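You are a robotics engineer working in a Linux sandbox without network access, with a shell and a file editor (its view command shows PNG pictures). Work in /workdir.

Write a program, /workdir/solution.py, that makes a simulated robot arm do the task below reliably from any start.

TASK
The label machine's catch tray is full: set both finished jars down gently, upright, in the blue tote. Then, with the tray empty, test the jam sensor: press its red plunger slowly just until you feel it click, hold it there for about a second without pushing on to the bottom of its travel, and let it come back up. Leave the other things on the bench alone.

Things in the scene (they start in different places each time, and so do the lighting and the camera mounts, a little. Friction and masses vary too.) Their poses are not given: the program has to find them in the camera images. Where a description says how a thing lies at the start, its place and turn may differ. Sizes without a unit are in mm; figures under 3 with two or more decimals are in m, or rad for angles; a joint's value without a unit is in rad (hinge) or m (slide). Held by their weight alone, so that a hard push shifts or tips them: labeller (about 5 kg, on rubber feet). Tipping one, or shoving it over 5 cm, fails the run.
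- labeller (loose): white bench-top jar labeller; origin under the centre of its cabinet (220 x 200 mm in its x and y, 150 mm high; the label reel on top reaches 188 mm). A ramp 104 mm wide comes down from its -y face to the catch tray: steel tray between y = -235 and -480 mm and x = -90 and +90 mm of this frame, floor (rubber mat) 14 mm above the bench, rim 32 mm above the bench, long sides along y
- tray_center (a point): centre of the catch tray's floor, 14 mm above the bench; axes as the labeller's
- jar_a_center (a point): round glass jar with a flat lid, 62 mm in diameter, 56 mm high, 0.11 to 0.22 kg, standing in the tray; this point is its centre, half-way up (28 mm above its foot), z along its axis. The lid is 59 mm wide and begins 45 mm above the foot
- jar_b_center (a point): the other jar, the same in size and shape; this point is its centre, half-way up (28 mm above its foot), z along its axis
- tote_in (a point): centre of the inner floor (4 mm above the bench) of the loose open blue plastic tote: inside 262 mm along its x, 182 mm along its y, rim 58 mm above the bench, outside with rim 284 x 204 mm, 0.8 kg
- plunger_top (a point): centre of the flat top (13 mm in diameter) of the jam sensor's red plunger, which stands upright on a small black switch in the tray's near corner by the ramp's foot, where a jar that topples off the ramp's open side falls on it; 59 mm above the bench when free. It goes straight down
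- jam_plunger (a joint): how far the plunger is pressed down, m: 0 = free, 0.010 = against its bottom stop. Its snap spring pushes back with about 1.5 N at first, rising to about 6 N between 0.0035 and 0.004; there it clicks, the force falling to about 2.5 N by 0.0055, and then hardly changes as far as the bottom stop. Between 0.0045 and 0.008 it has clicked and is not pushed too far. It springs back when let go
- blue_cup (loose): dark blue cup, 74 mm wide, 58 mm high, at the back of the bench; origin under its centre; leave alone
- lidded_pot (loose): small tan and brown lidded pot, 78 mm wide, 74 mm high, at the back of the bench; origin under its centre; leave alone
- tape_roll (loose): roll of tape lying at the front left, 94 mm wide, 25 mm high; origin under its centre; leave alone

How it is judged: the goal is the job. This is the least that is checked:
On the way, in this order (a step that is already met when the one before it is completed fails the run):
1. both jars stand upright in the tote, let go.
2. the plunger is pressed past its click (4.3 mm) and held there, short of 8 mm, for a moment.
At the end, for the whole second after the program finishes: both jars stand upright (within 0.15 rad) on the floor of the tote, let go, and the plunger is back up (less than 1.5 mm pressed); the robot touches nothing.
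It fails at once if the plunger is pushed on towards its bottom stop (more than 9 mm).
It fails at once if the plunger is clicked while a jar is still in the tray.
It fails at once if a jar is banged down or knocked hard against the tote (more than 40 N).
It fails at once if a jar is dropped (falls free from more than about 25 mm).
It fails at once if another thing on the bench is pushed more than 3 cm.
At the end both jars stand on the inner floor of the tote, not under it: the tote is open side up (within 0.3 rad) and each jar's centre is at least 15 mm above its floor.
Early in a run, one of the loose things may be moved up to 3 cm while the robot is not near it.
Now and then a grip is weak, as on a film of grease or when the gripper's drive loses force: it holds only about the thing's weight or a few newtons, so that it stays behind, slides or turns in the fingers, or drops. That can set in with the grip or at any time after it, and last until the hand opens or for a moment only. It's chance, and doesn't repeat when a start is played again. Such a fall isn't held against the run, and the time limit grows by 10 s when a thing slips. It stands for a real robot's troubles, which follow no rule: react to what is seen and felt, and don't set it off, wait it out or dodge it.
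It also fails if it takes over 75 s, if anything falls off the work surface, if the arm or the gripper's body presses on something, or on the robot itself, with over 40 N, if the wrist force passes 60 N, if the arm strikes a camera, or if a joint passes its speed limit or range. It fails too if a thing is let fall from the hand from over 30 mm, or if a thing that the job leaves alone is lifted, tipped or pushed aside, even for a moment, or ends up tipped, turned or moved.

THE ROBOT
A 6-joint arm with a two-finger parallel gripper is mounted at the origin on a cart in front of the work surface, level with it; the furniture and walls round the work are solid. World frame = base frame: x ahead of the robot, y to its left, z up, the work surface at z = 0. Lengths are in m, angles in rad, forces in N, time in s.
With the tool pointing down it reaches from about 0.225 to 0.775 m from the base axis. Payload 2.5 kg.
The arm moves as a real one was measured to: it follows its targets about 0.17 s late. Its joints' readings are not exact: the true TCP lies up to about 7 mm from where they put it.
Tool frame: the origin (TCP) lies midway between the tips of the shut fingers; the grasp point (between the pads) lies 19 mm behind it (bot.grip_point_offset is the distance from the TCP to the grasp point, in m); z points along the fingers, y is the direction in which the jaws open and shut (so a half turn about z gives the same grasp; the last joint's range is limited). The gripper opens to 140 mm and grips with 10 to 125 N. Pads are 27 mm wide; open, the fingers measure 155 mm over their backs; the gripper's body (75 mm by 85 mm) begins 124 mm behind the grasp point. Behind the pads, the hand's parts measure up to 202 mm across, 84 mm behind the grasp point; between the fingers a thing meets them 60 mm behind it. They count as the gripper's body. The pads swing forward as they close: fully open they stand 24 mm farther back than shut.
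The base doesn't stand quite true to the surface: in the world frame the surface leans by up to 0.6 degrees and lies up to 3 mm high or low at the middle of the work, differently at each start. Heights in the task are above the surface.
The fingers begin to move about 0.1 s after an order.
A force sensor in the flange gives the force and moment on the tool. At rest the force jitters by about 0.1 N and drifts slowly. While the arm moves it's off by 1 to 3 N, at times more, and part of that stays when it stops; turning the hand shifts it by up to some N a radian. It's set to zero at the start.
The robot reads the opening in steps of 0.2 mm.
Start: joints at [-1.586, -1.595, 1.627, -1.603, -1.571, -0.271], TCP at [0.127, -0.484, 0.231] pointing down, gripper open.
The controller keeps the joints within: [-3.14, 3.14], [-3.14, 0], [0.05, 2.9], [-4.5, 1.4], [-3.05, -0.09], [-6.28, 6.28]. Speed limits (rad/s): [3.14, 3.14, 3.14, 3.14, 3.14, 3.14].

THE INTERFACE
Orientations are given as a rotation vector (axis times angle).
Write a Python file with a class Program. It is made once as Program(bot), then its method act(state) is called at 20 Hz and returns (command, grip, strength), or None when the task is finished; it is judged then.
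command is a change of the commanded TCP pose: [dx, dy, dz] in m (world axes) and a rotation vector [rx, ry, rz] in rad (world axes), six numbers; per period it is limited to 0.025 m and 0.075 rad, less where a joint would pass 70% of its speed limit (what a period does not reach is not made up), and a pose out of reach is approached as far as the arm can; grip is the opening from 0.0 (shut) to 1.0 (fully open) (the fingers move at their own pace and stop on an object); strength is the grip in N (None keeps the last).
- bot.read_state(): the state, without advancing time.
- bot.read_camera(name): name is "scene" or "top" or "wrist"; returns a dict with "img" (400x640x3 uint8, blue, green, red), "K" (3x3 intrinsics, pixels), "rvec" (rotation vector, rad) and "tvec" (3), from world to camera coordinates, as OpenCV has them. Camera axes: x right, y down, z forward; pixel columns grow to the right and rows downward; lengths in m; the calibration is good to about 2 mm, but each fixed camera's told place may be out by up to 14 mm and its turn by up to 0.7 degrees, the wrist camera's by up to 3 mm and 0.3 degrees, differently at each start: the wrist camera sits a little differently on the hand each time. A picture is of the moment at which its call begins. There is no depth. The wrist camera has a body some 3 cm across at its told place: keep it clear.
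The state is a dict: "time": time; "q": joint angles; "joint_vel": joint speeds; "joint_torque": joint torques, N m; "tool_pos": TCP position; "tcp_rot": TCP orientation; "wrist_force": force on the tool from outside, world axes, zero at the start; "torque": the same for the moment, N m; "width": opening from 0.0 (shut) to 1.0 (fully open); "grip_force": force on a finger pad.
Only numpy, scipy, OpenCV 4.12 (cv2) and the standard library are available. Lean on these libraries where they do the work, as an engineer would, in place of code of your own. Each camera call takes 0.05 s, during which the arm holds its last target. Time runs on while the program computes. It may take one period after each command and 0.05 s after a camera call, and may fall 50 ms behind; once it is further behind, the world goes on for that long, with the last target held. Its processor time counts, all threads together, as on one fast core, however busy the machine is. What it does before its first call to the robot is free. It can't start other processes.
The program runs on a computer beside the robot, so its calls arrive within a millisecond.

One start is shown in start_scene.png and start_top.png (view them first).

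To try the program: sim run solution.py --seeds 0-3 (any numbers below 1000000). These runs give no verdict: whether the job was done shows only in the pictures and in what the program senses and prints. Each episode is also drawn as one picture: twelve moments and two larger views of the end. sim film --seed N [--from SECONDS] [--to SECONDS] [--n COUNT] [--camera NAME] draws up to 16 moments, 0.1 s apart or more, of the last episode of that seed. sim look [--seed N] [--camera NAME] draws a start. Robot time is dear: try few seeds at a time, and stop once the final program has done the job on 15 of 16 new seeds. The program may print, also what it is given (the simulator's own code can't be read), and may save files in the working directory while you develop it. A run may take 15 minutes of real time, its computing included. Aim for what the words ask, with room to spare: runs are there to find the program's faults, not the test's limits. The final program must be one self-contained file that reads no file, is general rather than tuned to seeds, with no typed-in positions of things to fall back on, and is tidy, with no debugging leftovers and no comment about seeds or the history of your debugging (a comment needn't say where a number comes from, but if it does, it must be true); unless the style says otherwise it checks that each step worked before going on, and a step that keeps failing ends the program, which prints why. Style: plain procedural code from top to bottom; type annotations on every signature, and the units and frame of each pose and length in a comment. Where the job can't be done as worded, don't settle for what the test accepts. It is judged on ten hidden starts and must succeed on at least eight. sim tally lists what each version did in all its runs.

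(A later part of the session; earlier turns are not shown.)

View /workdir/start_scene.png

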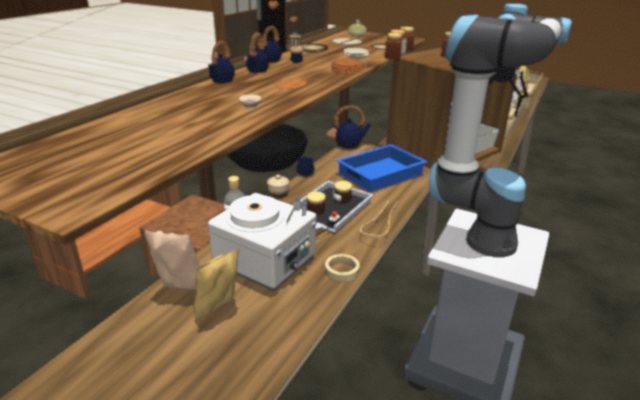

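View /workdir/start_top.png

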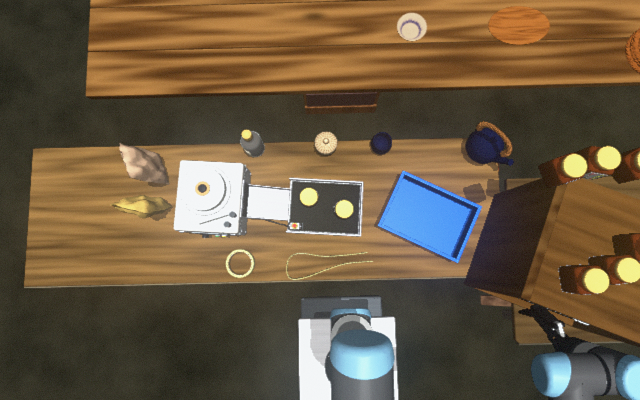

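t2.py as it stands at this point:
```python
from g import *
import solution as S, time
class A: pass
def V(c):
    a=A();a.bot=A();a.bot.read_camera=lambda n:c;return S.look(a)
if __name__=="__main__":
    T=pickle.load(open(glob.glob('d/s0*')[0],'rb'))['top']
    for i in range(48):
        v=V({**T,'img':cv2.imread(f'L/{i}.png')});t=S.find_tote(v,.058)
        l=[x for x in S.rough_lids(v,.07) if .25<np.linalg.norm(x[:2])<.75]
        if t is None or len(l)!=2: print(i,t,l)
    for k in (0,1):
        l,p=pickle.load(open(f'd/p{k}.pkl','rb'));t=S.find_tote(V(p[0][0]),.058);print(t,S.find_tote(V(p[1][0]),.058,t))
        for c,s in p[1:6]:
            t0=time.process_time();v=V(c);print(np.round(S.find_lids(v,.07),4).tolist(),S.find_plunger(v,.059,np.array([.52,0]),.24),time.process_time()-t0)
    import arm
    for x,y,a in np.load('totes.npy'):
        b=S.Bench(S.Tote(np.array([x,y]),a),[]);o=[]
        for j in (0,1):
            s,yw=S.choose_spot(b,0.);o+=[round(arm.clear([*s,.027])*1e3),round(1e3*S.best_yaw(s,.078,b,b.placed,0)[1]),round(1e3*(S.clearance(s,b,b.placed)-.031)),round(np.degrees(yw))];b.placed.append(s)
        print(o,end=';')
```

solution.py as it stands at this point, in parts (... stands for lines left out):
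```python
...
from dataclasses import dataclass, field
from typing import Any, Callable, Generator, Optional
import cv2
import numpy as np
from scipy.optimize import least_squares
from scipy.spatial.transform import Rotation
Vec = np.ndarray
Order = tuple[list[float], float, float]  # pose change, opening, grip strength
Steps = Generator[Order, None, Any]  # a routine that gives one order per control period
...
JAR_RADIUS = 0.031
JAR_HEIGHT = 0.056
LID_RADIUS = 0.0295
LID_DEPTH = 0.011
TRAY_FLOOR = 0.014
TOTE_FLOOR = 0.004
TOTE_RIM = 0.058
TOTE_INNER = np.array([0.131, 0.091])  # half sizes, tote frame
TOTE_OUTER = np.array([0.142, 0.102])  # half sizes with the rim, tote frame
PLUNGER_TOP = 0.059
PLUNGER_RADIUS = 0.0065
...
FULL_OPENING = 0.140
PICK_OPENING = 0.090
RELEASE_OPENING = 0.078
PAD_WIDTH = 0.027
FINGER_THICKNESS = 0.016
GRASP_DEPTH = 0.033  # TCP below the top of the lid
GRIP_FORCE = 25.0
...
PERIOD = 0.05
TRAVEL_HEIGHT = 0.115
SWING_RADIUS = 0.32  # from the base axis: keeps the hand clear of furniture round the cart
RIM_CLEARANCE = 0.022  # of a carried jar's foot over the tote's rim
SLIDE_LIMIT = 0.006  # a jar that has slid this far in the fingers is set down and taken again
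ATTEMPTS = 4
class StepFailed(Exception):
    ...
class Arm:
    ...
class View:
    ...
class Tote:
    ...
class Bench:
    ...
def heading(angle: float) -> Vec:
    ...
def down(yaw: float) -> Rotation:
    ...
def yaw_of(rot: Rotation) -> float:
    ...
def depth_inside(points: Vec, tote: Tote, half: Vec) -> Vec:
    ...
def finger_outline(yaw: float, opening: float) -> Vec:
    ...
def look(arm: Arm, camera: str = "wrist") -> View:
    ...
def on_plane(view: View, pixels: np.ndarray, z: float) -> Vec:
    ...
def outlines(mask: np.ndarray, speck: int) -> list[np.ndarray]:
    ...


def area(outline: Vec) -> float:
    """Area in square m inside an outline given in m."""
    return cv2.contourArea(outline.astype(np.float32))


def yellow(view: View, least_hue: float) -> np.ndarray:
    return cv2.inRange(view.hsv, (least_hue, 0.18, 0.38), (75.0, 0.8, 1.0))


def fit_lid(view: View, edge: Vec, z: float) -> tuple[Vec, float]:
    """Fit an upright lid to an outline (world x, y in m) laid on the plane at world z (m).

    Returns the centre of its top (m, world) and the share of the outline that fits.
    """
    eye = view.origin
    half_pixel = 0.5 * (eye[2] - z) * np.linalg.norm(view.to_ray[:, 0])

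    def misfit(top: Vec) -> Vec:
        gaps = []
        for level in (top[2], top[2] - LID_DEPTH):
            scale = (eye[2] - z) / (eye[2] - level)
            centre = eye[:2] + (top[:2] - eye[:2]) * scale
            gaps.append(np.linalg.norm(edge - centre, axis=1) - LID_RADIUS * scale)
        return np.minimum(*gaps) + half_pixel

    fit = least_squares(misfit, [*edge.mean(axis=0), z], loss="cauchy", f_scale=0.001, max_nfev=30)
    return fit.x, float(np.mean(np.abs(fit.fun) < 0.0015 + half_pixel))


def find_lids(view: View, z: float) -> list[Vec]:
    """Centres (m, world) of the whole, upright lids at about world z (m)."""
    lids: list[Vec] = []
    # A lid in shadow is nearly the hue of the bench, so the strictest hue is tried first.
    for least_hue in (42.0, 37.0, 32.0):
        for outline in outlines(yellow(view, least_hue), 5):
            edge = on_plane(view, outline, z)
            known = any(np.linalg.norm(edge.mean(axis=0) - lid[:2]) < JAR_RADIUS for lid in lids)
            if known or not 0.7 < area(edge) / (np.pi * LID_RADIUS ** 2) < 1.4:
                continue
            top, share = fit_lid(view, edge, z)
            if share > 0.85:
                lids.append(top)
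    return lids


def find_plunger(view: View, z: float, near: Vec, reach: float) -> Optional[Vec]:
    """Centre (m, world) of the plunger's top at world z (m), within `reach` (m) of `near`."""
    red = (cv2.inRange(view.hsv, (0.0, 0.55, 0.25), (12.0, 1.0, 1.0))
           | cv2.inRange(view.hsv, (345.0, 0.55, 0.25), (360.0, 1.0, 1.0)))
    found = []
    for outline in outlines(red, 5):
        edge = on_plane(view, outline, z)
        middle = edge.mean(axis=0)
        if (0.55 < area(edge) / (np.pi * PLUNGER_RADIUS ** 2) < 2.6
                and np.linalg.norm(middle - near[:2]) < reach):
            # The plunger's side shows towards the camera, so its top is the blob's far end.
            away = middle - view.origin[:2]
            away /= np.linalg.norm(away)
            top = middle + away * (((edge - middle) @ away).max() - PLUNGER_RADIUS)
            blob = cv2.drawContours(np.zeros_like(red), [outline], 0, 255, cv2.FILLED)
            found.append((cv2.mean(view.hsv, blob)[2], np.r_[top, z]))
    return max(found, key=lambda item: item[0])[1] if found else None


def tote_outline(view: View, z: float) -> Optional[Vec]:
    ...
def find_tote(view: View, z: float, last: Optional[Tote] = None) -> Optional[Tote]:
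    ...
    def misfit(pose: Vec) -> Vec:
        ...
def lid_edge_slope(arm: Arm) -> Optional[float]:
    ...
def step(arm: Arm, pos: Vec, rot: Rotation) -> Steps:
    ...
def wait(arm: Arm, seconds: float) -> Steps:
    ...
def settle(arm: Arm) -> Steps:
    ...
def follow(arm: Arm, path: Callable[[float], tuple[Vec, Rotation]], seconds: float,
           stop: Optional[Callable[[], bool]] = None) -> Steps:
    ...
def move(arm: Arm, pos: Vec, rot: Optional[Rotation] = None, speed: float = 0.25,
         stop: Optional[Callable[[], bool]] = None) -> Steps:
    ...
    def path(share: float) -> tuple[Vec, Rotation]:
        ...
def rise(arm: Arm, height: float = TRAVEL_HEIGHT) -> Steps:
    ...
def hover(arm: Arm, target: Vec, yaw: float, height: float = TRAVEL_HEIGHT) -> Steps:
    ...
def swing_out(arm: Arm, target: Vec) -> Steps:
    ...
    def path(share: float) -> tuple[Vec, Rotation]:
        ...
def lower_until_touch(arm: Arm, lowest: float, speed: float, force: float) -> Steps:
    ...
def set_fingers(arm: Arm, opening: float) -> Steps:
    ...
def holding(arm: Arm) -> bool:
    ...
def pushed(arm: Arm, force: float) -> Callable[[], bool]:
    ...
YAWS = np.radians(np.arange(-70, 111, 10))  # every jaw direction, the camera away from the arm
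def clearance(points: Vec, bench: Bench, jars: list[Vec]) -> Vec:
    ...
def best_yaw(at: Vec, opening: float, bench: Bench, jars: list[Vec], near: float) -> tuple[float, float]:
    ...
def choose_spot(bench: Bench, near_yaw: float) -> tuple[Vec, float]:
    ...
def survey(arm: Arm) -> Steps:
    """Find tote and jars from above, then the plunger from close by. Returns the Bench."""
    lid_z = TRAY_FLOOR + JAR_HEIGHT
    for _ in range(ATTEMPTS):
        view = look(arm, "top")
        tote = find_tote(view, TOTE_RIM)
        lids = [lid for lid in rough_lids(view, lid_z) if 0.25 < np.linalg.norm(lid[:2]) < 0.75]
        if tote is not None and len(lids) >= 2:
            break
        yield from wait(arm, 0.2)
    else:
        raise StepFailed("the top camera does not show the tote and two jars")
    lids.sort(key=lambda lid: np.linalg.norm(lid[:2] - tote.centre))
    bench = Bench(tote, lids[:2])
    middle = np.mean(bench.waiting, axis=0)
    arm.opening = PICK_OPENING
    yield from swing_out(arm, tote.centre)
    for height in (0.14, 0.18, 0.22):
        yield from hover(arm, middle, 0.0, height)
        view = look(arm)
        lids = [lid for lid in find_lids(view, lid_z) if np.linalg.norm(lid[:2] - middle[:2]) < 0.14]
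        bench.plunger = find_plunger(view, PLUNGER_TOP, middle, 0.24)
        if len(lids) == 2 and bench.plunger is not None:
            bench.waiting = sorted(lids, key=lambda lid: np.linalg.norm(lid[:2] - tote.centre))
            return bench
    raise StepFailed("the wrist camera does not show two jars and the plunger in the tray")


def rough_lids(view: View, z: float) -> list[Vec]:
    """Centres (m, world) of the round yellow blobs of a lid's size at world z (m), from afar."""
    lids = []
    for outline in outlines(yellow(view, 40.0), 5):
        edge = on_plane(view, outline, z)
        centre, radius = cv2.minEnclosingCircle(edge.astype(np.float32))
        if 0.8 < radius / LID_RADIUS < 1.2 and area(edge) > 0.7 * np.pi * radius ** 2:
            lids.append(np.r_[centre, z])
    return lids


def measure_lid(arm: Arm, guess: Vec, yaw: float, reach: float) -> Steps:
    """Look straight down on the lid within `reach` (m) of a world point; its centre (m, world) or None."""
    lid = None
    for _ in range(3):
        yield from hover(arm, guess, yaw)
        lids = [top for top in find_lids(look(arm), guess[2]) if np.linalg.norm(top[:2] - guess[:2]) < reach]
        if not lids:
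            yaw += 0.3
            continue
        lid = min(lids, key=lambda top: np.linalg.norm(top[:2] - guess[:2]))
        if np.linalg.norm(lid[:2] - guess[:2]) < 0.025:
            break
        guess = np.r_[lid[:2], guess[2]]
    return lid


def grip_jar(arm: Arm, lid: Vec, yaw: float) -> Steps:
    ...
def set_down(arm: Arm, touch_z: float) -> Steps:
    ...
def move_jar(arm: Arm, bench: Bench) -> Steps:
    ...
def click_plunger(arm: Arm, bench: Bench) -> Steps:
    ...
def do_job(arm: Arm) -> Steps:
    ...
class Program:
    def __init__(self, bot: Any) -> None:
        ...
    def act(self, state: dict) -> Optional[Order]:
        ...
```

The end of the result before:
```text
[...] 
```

```bash
cd /workdir; python3 - <<'E'
s=open('solution.py').read()
s=s.replace('''def fit_lid(view''','''def sharpen(view: View, outline: np.ndarray) -> np.ndarray:
    """Move a round blob's outline (pixels) radially to where the brightness falls fastest."""
    points = outline[::2, 0].astype(np.float32)
    outward = points - points.mean(axis=0)
    outward /= np.linalg.norm(outward, axis=1, keepdims=True) + 1e-6
    offsets = np.arange(-5.0, 4.1, 0.25, dtype=np.float32)
    samples = points[:, None] + offsets[:, None] * outward[:, None]
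    profiles = cv2.remap(view.hsv, samples, None, cv2.INTER_LINEAR)[..., 2]
    steepest = np.argmax(profiles[:, :-6] - profiles[:, 6:], axis=1) + 3
    return samples[np.arange(len(points)), steepest]


def fit_lid(view''')
s=s.replace('''    half_pixel = 0.5 * (eye[2] - z) * np.linalg.norm(view.to_ray[:, 0])
''','').replace(' + half_pixel','')
s=s.replace("top, share = fit_lid(view, edge, z)","top, share = fit_lid(view, on_plane(view, sharpen(view, outline), z), z)")
a=s.index('def rough_lids');b=s.index('def measure_lid')
s=s[:a]+s[b:]
s=s.replace('''def find_plunger(''','''def rough_lids(view: View, z: float) -> list[Vec]:
    """Centres (m, world) of lid-sized round blobs at world z (m) within reach, yellowest first."""
    found = []
    for outline in outlines(yellow(view, 40.0), 5):
        edge = on_plane(view, outline, z)
        centre, radius = cv2.minEnclosingCircle(edge.astype(np.float32))
        if (0.8 < radius / LID_RADIUS < 1.2 and area(edge) > 0.7 * np.pi * radius ** 2
                and 0.225 < np.linalg.norm(centre) < 0.775):
            found.append((mean_colour(view, outline)[1], np.r_[centre, z]))
    return [lid for _, lid in sorted(found, key=lambda item: -item[0])]


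def find_plunger(''')
s=s.replace('''def yellow(''','''def mean_colour(view: View, outline: np.ndarray) -> tuple[float, ...]:
    """Mean hue, saturation and value inside a pixel outline."""
    blob = cv2.drawContours(np.zeros(view.hsv.shape[:2], np.uint8), [outline], 0, 255, cv2.FILLED)
    return cv2.mean(view.hsv, blob)


def yellow(''')
s=s.replace('''            blob = cv2.drawContours(np.zeros_like(red), [outline], 0, 255, cv2.FILLED)
            found.append((cv2.mean(view.hsv, blob)[2],''','''            found.append((mean_colour(view, outline)[2],''')
s=s.replace("[lid for lid in rough_lids(view, lid_z) if 0.25 < np.linalg.norm(lid[:2]) < 0.75]","rough_lids(view, lid_z)")
s=s.replace("    lids.sort(key=lambda lid: np.linalg.norm(lid[:2] - tote.centre))\n","")
open('solution.py','w').write(s)
E
python3 t2.py | head -13
cat > dev.sh <<'E'
cat solution.py logwrap.txt > dev.py; sim run dev.py --seeds $1
E
sh dev.sh 0
```

```text
4 Tote(centre=array([ 0.51112142, -0.25446309]), yaw=np.float64(3.1037181322547527)) [array([0.55062675, 0.06165203, 0.07      ]), array([ 0.48324347, -0.06763225,  0.07      ]), array([0.7233727 , 0.13024057, 0.07      ])]
Tote(centre=array([ 0.48102227, -0.29093731]), yaw=np.float64(1.3875682258739979)) Tote(centre=array([ 0.48475666, -0.30183364]), yaw=np.float64(1.3973460710559669))
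[[0.5004, -0.0544, 0.0684]] None 0.0399240959999998
[[0.5035, -0.0602, 0.0744], [0.5184, 0.0318, 0.0723]] [0.44958402 0.12727616 0.059     ] 0.017026727999999824
[[0.5181, 0.0311, 0.0734]] None 0.038902243999999975
[[0.5178, 0.028, 0.069]] [0.4495811  0.12482917 0.059     ] 0.03249639500000012
[[0.5036, -0.0669, 0.0621], [0.5188, 0.0301, 0.0693]] [0.45057675 0.12617038 0.059     ] 0.020785617000000034
Tote(centre=array([ 0.52397547, -0.26533472]), yaw=np.float64(3.0306126760962564)) Tote(centre=array([ 0.52794942, -0.27288955]), yaw=np.float64(3.0287647686717154))
[] None 0.023193049999999937
[[0.5585, -0.0445, 0.068], [0.535, 0.0656, 0.0664]] [0.47526154 0.12726636 0.059     ] 0.02075553600000002
[[0.5558, -0.0434, 0.066]] None 0.015645715000000004
[[0.5543, -0.0494, 0.0669], [0.5314, 0.0608, 0.068]] None 0.03160970200000013
[[0.536, 0.0638, 0.0695], [0.5594, -0.0519, 0.0576]] [0.47567475 0.12711094 0.059     ] 0.020738845999999977
seed 0: ran (37.0 s)
  peaks (forces smoothed over 0.04 s; joint_speed as a share of its limit): {'wrist_N': 13.46, 'joint_speed': 0.44}
  printed:
    /workdir/d/r1799224147_538.pkl
    lid [ 0.51826847 -0.11911366  0.07497038] [ 0.51815672 -0.11956821  0.07326192]
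    grip 6.55 0.2563281399310818
    lift 7.6 0.2562024652447449
    tote Tote(centre=array([ 0.50776117, -0.33007546]), yaw=np.float64(2.842592301968714)) Tote(centre=array([ 0.50979846, -0.35152734]), yaw=np.float64(2.858284121294592)) 0.2560780559816845
    lid [ 0.53708775 -0.32854161  0.05651714] [ 0.53738719 -0.32831394  0.06497038]
    lid [ 0.58276662 -0.01541517  0.07539396] [ 0.58275167 -0.01355207  0.07383811]
    grip 17.9 0.2536779651001982
    lift 18.95 0.25364558963131434
    tote Tote(centre=array([ 0.50979846, -0.35152734]), yaw=np.float64(2.858284121294592)) Tote(centre=array([ 0.50968787, -0.35059245]), yaw=np.float64(2.858954047217093)) 0.2555295495262042
    lid [ 0.44527998 -0.32200484  0.05634033] [ 0.44525417 -0.32146688  0.06539396]
    plunger [0.48414183 0.02975617 0.06439396] [0.48319882 0.03057324 0.059     ]
    peak 5.955279829353071 -0.002316515917533568 32.95
    Done: both jars are in the tote and the jam sensor clicked.
seed 0 drawn, picture: /workdir/pics/film_4_0.png
1 run
```

View /workdir/pics/film_4_0.png

```bash
cd /workdir; cat > v.py <<'E'
import sys,pickle,numpy as np,cv2,glob
f=sorted(glob.glob('d/r*'))[int(sys.argv[1])] if len(sys.argv[1])<5 else sys.argv[1]
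l,p=pickle.load(open(f,'rb'))
for r in sys.argv[2:]:
    a,b,*k=map(float,r.split(':'))
    for s,c,o in [x for x in l if a<=x[0]['time']<=b][::int(k[0]) if k else 1]:
        print(f"{s['time']:.2f} z{s['tool_pos'][2]*1e3:.2f} c{c[2]*1e3:.2f}",s['wrist_force'].round(1),f"w{s['width']*140:.1f} g{s['grip_force']:.1f}")
    print()
im=[]
for c,s,n in p[1:]:
    if im and np.allclose(last,s['tool_pos'],atol=1e-3) and s['time']-lt<.3: continue
    last=s['tool_pos'];lt=s['time']
    im.append(cv2.putText(cv2.resize(c['img'],(480,300),interpolation=cv2.INTER_AREA),f"{s['time']:.1f}",(5,25),0,.8,(0,255,0),2))
while len(im)%4: im.append(im[0]*0)
cv2.imwrite('m.png',np.vstack([np.hstack(im[i:i+4]) for i in range(0,len(im),4)]))
E
python3 v.py -1 5.6:7.7:2 11.4:14 29:35.5
```

View /workdir/m.png

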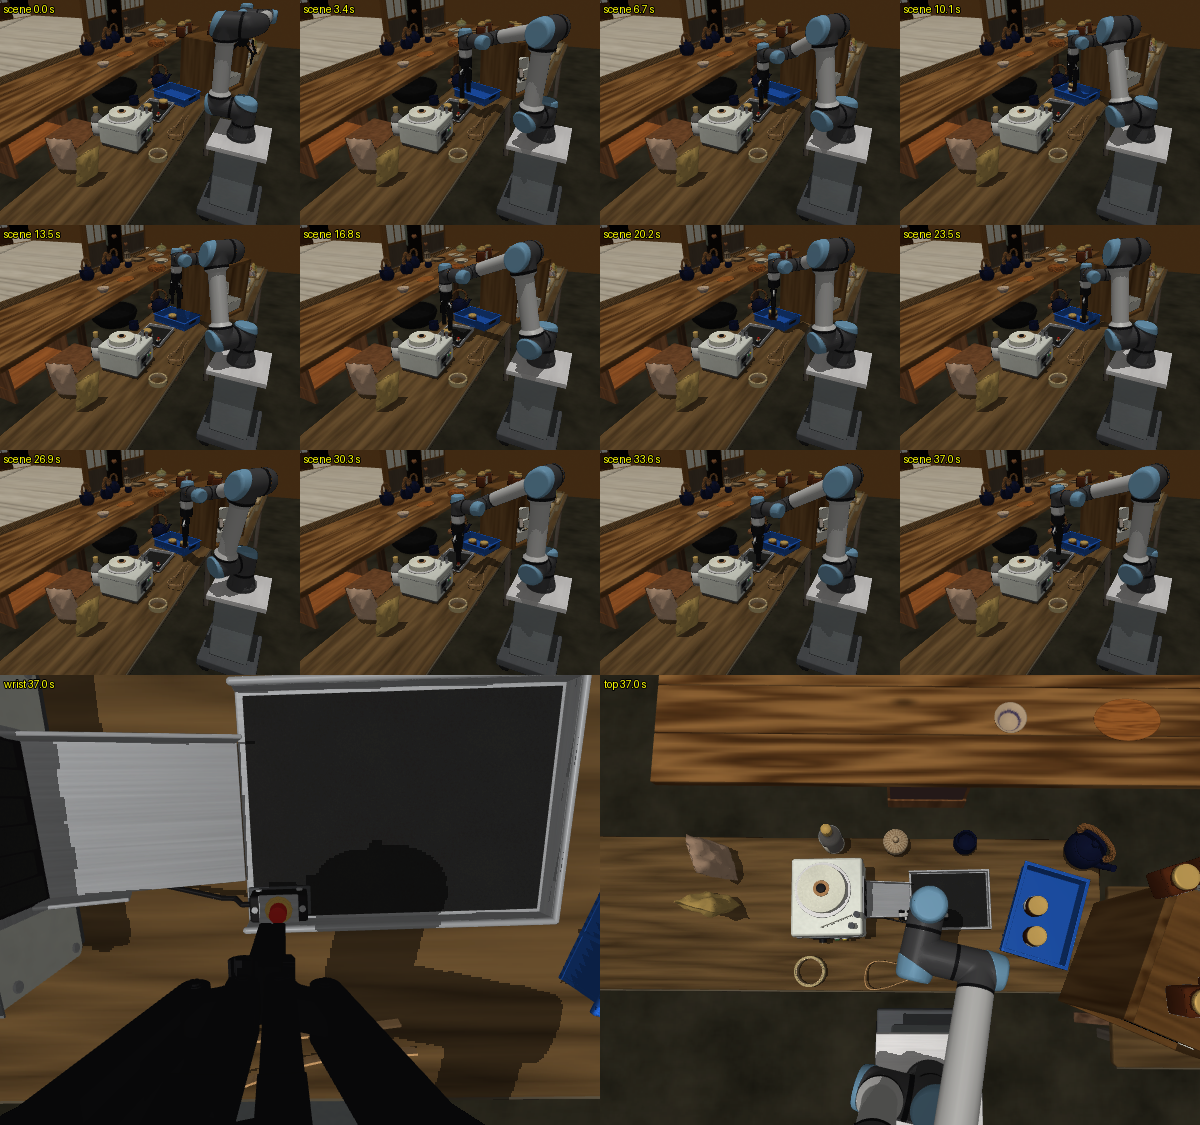

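```text
5.60 z73.48 c54.26 [-7.  -3.4  0.4] w89.9 g0.0
5.70 z64.09 c46.86 [-6.7 -3.3  0.2] w89.9 g0.0
5.80 z55.27 c42.57 [-6.5 -3.2 -0.2] w89.9 g0.0
5.90 z48.29 c41.97 [-6.7 -3.9  0.1] w89.9 g0.0
6.00 z44.18 c41.97 [-6.1 -2.9  0.1] w89.9 g0.0
6.10 z42.63 c41.97 [-6.6 -2.7  0.1] w89.9 g0.0
6.20 z42.16 c41.97 [-6.5 -3.   0.1] w89.9 g0.0
6.30 z42.05 c41.97 [-6.6 -3.2 -0.2] w80.0 g0.0
6.40 z42.15 c41.97 [-9.4 -1.3  5.4] w60.4 g24.8
6.50 z42.17 c41.97 [-8.  -1.3  4.3] w60.4 g24.7
6.65 z42.17 c45.63 [-8.2 -1.7  3.8] w60.4 g24.7
6.75 z42.79 c55.05 [-6.4 -3.1 -2.2] w60.4 g25.4
6.85 z47.05 c67.95 [-6.1 -3.3 -2.4] w60.4 g25.4
6.95 z55.85 c81.99 [-7.  -3.3 -2.2] w60.4 g25.4
7.05 z67.80 c94.89 [-6.6 -3.7 -1.9] w60.4 g25.4
7.15 z80.94 c104.31 [-6.5 -3.1 -1.5] w60.4 g25.4
7.25 z93.06 c107.97 [-6.9 -3.3 -2.3] w60.4 g25.4
7.35 z101.84 c107.97 [-6.2 -3.  -0.9] w60.4 g25.4
7.45 z105.95 c107.97 [-6.4 -3.4 -1.7] w60.4 g25.4
7.55 z107.26 c107.97 [-6.4 -3.1 -1.8] w60.4 g25.4
7.70 z107.74 c107.97 [-6.4 -3.1 -2.1] w60.4 g25.4

11.40 z37.83 c35.97 [-6.9 -8.5 -1.5] w60.4 g25.4
11.45 z37.35 c35.47 [-6.9 -8.3 -2. ] w60.4 g25.4
11.50 z36.84 c34.97 [-6.9 -8.1 -2.2] w60.4 g25.4
11.55 z36.35 c34.47 [-6.4 -8.  -1.7] w60.4 g25.4
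11.60 z35.84 c33.97 [-6.9 -8.2 -1.7] w60.4 g25.4
11.65 z35.34 c33.47 [-6.7 -8.  -1.4] w60.4 g25.4
11.70 z34.84 c32.97 [-6.7 -8.4 -1.9] w60.4 g25.4
11.75 z34.35 c32.47 [-6.4 -8.7 -1.6] w60.4 g25.4
11.80 z33.85 c31.97 [-6.2 -8.2 -1.5] w60.4 g25.4
11.85 z33.34 c31.47 [-6.7 -8.5 -1.6] w60.4 g25.4
11.90 z32.85 c30.97 [-6.2 -8.5 -1.9] w60.4 g25.4
11.95 z32.33 c30.47 [-6.1 -8.4 -2.1] w60.4 g25.4
12.00 z31.85 c29.97 [-6.4 -8.4 -1.8] w60.4 g25.4
12.05 z31.47 c31.47 [-8.2 -6.2  5.3] w60.4 g25.9
12.10 z31.35 c31.47 [-9.4 -5.5  9.6] w60.4 g26.2
12.15 z31.40 c31.47 [-8.6 -6.   7.3] w60.4 g26.0
12.20 z31.47 c31.47 [-7.3 -7.1  3.9] w60.4 g25.8
12.25 z31.36 c31.47 [-6.5 -8.1  0.1] w70.3 g0.0
12.30 z31.38 c31.47 [-6.8 -8.1 -0.1] w77.6 g0.0
12.35 z31.40 c31.47 [-6.4 -8.3 -0.1] w78.0 g0.0
12.40 z31.44 c32.76 [-6.8 -8.2  0.3] w78.0 g0.0
12.45 z31.46 c36.37 [-6.8 -8.4  0.1] w78.0 g0.0
12.50 z31.66 c41.92 [-6.3 -8.2 -0.1] w78.0 g0.0
12.55 z32.58 c49.02 [-6.6 -8.1 -0.4] w78.0 g0.0
12.60 z34.71 c57.27 [-6.1 -8.  -0.8] w78.0 g0.0
12.65 z38.42 c66.30 [-6.4 -8.2 -1. ] w78.0 g0.0
12.70 z43.64 c75.72 [-6.6 -8.7 -1.2] w78.0 g0.0
12.75 z50.22 c85.14 [-7.4 -8.5 -0.4] w78.0 g0.0
12.80 z57.88 c94.17 [-6.9 -7.9 -0.7] w78.0 g0.0
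12.85 z66.29 c102.43 [-7.2 -8.3 -0.4] w78.0 g0.0
12.90 z75.09 c109.52 [-6.8 -8.2 -0.6] w78.0 g0.0
12.95 z83.95 c115.07 [-6.8 -8.8  0.1] w78.0 g0.0
13.00 z92.43 c118.68 [-6.4 -8.7  0.1] w78.0 g0.0
13.05 z100.20 c119.97 [-6.5 -8.6  0.4] w78.0 g0.0
13.10 z106.84 c119.97 [-6.5 -7.8 -0.1] w78.0 g0.0
13.20 z115.50 c119.97 [-6.5 -8.2  0.8] w78.0 g0.0
13.25 z117.53 c119.97 [-6.4 -8.1  0.1] w78.0 g0.0
13.30 z118.64 c119.97 [-5.9 -8.2 -0.5] w87.7 g0.0
13.35 z119.25 c119.97 [-5.6 -7.7  0.2] w89.9 g0.0
13.40 z119.52 c119.97 [-6.  -7.4 -0.2] w89.9 g0.0
13.45 z119.74 c119.97 [-6.2 -7.1  0.7] w89.9 g0.0
13.50 z119.85 c119.97 [-6.1 -7.5 -0.2] w89.9 g0.0
13.55 z119.91 c119.97 [-6.3 -7.6 -0.2] w89.9 g0.0
13.60 z119.95 c119.97 [-6.5 -8.  -0.6] w89.9 g0.0
13.65 z119.97 c119.97 [-7.  -8.  -0.5] w89.9 g0.0
13.70 z119.98 c119.97 [-6.6 -8.5 -0.3] w89.9 g0.0
13.75 z119.99 c119.97 [-7.2 -8.3  0.1] w89.9 g0.0
13.80 z119.99 c119.97 [-7.5 -9.4  0.4] w89.9 g0.0
13.85 z120.00 c119.97 [-7.5 -8.6  0.2] w89.9 g0.0
13.90 z120.03 c119.97 [-7.6 -8.8  0.1] w89.9 g0.0
13.95 z120.00 c119.97 [-7.7 -8.4  0. ] w89.9 g0.0
14.00 z119.99 c119.97 [-6.6 -8.   0.1] w89.9 g0.0

29.00 z75.65 c74.39 [-6.1 -3.4  0.2] w0.0 g0.0
29.05 z75.07 c74.39 [-7.  -3.   0.1] w0.0 g0.0
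29.10 z74.76 c74.39 [-6.8 -3.4  0.2] w0.0 g0.0
29.20 z74.52 c74.39 [-6.6 -3.6  0.4] w0.0 g0.0
29.25 z74.46 c74.39 [-7.1 -3.1  0.2] w0.0 g0.0
29.30 z74.43 c74.39 [-6.5 -3.3 -0.1] w0.0 g0.0
29.35 z74.41 c74.39 [-6.5 -3.2  0.6] w0.0 g0.0
29.40 z74.40 c74.39 [-6.6 -3.5  0.2] w0.0 g0.0
29.45 z74.40 c74.14 [-6.9 -3.2  0.1] w0.0 g0.0
29.50 z74.40 c73.89 [-6.6 -3.   0.4] w0.0 g0.0
29.55 z74.36 c73.64 [-6.7 -3.3  0.1] w0.0 g0.0
29.60 z74.25 c73.39 [-6.7 -3.4  0.1] w0.0 g0.0
29.65 z74.09 c73.14 [-6.5 -3.3 -0.3] w0.0 g0.0
29.70 z73.88 c72.89 [-6.4 -3.4 -0.3] w0.0 g0.0
29.75 z73.64 c72.64 [-6.3 -2.9  0.1] w0.0 g0.0
29.80 z73.42 c72.39 [-6.9 -3.2  0.3] w0.0 g0.0
29.85 z73.16 c72.14 [-6.3 -2.8 -0. ] w0.0 g0.0
29.90 z72.93 c71.89 [-6.7 -2.9 -0.1] w0.0 g0.0
29.95 z72.67 c71.64 [-6.8 -3.1 -0.1] w0.0 g0.0
30.00 z72.43 c71.39 [-6.7 -3.1 -0.1] w0.0 g0.0
30.05 z72.18 c71.14 [-6.5 -2.8  0.1] w0.0 g0.0
30.10 z71.94 c70.89 [-6.6 -3.4  0.5] w0.0 g0.0
30.15 z71.67 c70.64 [-6.8 -3.4  0.4] w0.0 g0.0
30.20 z71.43 c70.39 [-6.6 -3.2  0.1] w0.0 g0.0
30.25 z71.19 c70.14 [-6.7 -3.1  0. ] w0.0 g0.0
30.30 z70.93 c69.89 [-6.5 -3.2  0.2] w0.0 g0.0
30.35 z70.67 c69.64 [-6.3 -3.1 -0.1] w0.0 g0.0
30.40 z70.41 c69.39 [-6.4 -3.1  0.3] w0.0 g0.0
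30.45 z70.18 c69.14 [-6.5 -3.3  0.2] w0.0 g0.0
30.50 z69.92 c68.89 [-6.3 -3.2  0.2] w0.0 g0.0
30.55 z69.68 c68.64 [-6.5 -3.8  0.1] w0.0 g0.0
30.60 z69.43 c68.39 [-6.3 -3.5  0.5] w0.0 g0.0
30.65 z69.19 c68.14 [-6.3 -3.1  0.3] w0.0 g0.0
30.70 z68.94 c67.89 [-6.6 -3.   0.3] w0.0 g0.0
30.75 z68.69 c67.64 [-6.8 -3.   0.4] w0.0 g0.0
30.80 z68.42 c67.39 [-6.6 -3.2 -0. ] w0.0 g0.0
30.85 z68.18 c67.14 [-6.2 -3.   0.4] w0.0 g0.0
30.90 z67.93 c66.89 [-6.5 -3.3  0.5] w0.0 g0.0
30.95 z67.68 c66.64 [-6.8 -3.3  0.8] w0.0 g0.0
31.00 z67.44 c66.39 [-6.7 -3.5  0.6] w0.0 g0.0
31.05 z67.18 c66.14 [-6.8 -3.   0.2] w0.0 g0.0
31.10 z66.93 c65.89 [-6.7 -3.2  0.8] w0.0 g0.0
31.15 z66.68 c65.64 [-6.5 -3.4  0.6] w0.0 g0.0
31.20 z66.43 c65.39 [-6.4 -3.2  0.4] w0.0 g0.0
31.25 z66.17 c65.14 [-6.2 -3.3 -0.2] w0.0 g0.0
31.30 z65.93 c64.89 [-6.6 -3.1  0.5] w0.0 g0.0
31.35 z65.70 c64.64 [-7.  -3.1  1.3] w0.0 g0.6
31.40 z65.48 c64.39 [-7.  -3.2  1.5] w0.0 g0.6
31.45 z65.24 c64.14 [-6.9 -3.3  1.7] w0.0 g0.7
31.50 z64.99 c63.89 [-7.  -3.   1.6] w0.0 g0.7
31.55 z64.73 c63.64 [-7.1 -3.3  1.9] w0.0 g0.7
31.60 z64.49 c63.39 [-7.1 -3.4  1.6] w0.0 g0.7
31.65 z64.26 c63.14 [-7.2 -3.4  1.8] w0.0 g0.8
31.70 z64.00 c62.89 [-7.  -3.   1.8] w0.0 g0.8
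31.75 z63.75 c62.64 [-7.4 -2.8  1.8] w0.0 g0.8
31.80 z63.52 c62.39 [-7.2 -3.4  2.2] w0.0 g0.8
31.85 z63.27 c62.29 [-7.3 -2.6  2.3] w0.0 g0.9
31.90 z63.03 c62.19 [-7.7 -3.1  2.8] w0.0 g1.5
31.95 z62.84 c62.09 [-8.4 -2.8  4.2] w0.0 g2.0
32.00 z62.70 c61.99 [-8.1 -2.9  4.7] w0.0 g2.3
32.05 z62.58 c61.89 [-8.6 -3.1  5.2] w0.0 g2.5
32.10 z62.47 c61.79 [-8.6 -3.   5.4] w0.0 g2.6
32.15 z62.36 c61.69 [-8.5 -3.   6. ] w0.0 g2.7
32.20 z62.27 c61.59 [-8.7 -3.   5.9] w0.0 g2.8
32.25 z62.18 c61.49 [-8.7 -3.   5.8] w0.0 g2.8
32.30 z62.08 c61.39 [-8.6 -3.1  6.2] w0.0 g2.9
32.35 z61.98 c61.29 [-9.4 -2.8  5.9] w0.0 g2.9
32.40 z61.87 c61.19 [-9.  -2.6  5.9] w0.0 g2.9
32.45 z61.78 c61.09 [-8.8 -3.   5.6] w0.0 g2.8
32.50 z61.69 c60.99 [-9.  -2.6  6. ] w0.0 g2.8
32.55 z61.58 c60.89 [-8.8 -3.2  5.6] w0.0 g2.7
32.60 z61.48 c60.79 [-8.9 -3.1  5.8] w0.0 g2.7
32.65 z61.36 c60.69 [-8.6 -3.4  5.5] w0.0 g2.6
32.70 z61.25 c60.59 [-8.4 -3.1  5.3] w0.0 g2.5
32.75 z61.15 c60.49 [-8.3 -3.3  5.3] w0.0 g2.4
32.80 z61.03 c60.39 [-8.4 -3.2  4.7] w0.0 g2.3
32.85 z60.93 c60.29 [-8.9 -3.4  4.7] w0.0 g2.1
32.90 z60.82 c60.19 [-8.5 -3.   4.6] w0.0 g2.0
32.95 z60.71 c60.11 [-8.  -3.2  4. ] w0.0 g1.9
33.00 z60.60 c59.96 [-8.1 -3.2  4.4] w0.0 g1.8
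33.05 z60.50 c59.88 [-8.  -3.1  4. ] w0.0 g1.7
33.10 z60.38 c59.88 [-8.  -3.1  4. ] w0.0 g1.6
33.15 z60.26 c59.88 [-7.6 -3.1  3.5] w0.0 g1.5
33.20 z60.19 c59.88 [-7.7 -3.4  3.4] w0.0 g1.4
33.25 z60.11 c59.88 [-7.6 -3.   3.5] w0.0 g1.4
33.30 z60.08 c59.88 [-7.7 -3.2  3.1] w0.0 g1.4
33.35 z60.05 c59.88 [-7.4 -3.2  3.3] w0.0 g1.4
33.40 z60.04 c59.88 [-7.5 -3.   3.1] w0.0 g1.4
33.45 z60.03 c59.88 [-7.8 -2.9  3.4] w0.0 g1.4
33.50 z60.04 c59.88 [-7.4 -3.2  3.6] w0.0 g1.4
33.55 z60.03 c59.88 [-7.5 -3.1  3.2] w0.0 g1.4
33.60 z60.03 c59.88 [-7.3 -3.4  3.2] w0.0 g1.4
33.65 z60.04 c59.88 [-7.7 -3.   3.4] w0.0 g1.4
33.70 z60.01 c59.88 [-7.4 -3.2  3.5] w0.0 g1.4
33.75 z60.02 c59.88 [-7.5 -3.4  3.3] w0.0 g1.4
33.80 z60.03 c59.88 [-7.4 -3.1  3.2] w0.0 g1.4
33.85 z60.04 c59.88 [-7.8 -3.3  3.2] w0.0 g1.4
33.90 z60.04 c59.88 [-7.4 -3.2  3.2] w0.0 g1.4
33.95 z60.02 c59.88 [-7.7 -3.1  3.4] w0.0 g1.4
34.00 z60.03 c59.88 [-7.4 -3.3  3.5] w0.0 g1.4
34.05 z60.03 c59.88 [-7.8 -3.2  3.4] w0.0 g1.4
34.10 z60.03 c59.88 [-7.6 -3.2  3. ] w0.0 g1.4
34.15 z60.03 c59.88 [-7.2 -3.1  3.3] w0.0 g1.4
34.20 z60.03 c60.04 [-7.5 -3.1  3.2] w0.0 g1.4
34.25 z60.03 c60.48 [-7.7 -3.3  3.4] w0.0 g1.4
34.30 z60.05 c61.16 [-7.4 -3.3  2.7] w0.0 g1.2
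34.35 z60.14 c62.03 [-6.8 -3.3  2.5] w0.0 g1.1
34.40 z60.40 c63.02 [-7.2 -3.3  2.3] w0.0 g1.2
34.45 z60.88 c64.09 [-8.1 -3.4  3.5] w0.0 g1.7
34.50 z61.55 c65.18 [-8.5 -3.   5.1] w0.0 g2.3
34.55 z62.38 c66.25 [-9.  -2.9  5.1] w0.0 g2.4
34.60 z63.26 c67.25 [-7.6 -3.1  1.9] w0.0 g0.9
34.65 z64.19 c68.11 [-7.3 -3.1  1.8] w0.0 g0.7
34.70 z65.16 c68.79 [-7.4 -3.   1.4] w0.0 g0.6
34.75 z66.15 c69.23 [-6.4 -3.1  0.1] w0.0 g0.0
34.80 z67.03 c69.39 [-6.7 -3.  -0.3] w0.0 g0.0
34.85 z67.81 c70.58 [-6.4 -3.1 -0.3] w0.0 g0.0
34.90 z68.42 c73.84 [-7.  -3.4 -0.3] w0.0 g0.0
34.95 z69.04 c78.71 [-6.4 -3.4 -0.6] w0.0 g0.0
35.00 z70.12 c84.72 [-6.7 -3.3 -1.3] w0.0 g0.0
35.05 z72.22 c91.43 [-6.5 -3.4 -1.3] w0.0 g0.0
35.10 z75.54 c98.36 [-6.  -3.4 -0.7] w0.0 g0.0
35.15 z80.05 c105.07 [-6.4 -4.  -1. ] w0.0 g0.0
35.20 z85.48 c111.08 [-6.9 -2.9 -0.5] w0.0 g0.0
35.25 z91.53 c115.95 [-7.1 -3.7  0.4] w0.0 g0.0
35.30 z97.79 c119.21 [-7.6 -3.3  0.8] w0.0 g0.0
35.35 z103.83 c120.39 [-6.3 -3.4  1. ] w0.0 g0.0
35.40 z109.22 c120.39 [-6.8 -3.4 -0. ] w0.0 g0.0
35.45 z113.53 c120.39 [-7.  -3.3  0.6] w0.0 g0.0
35.50 z116.45 c120.39 [-6.7 -3.5  0.9] w0.0 g0.0
```

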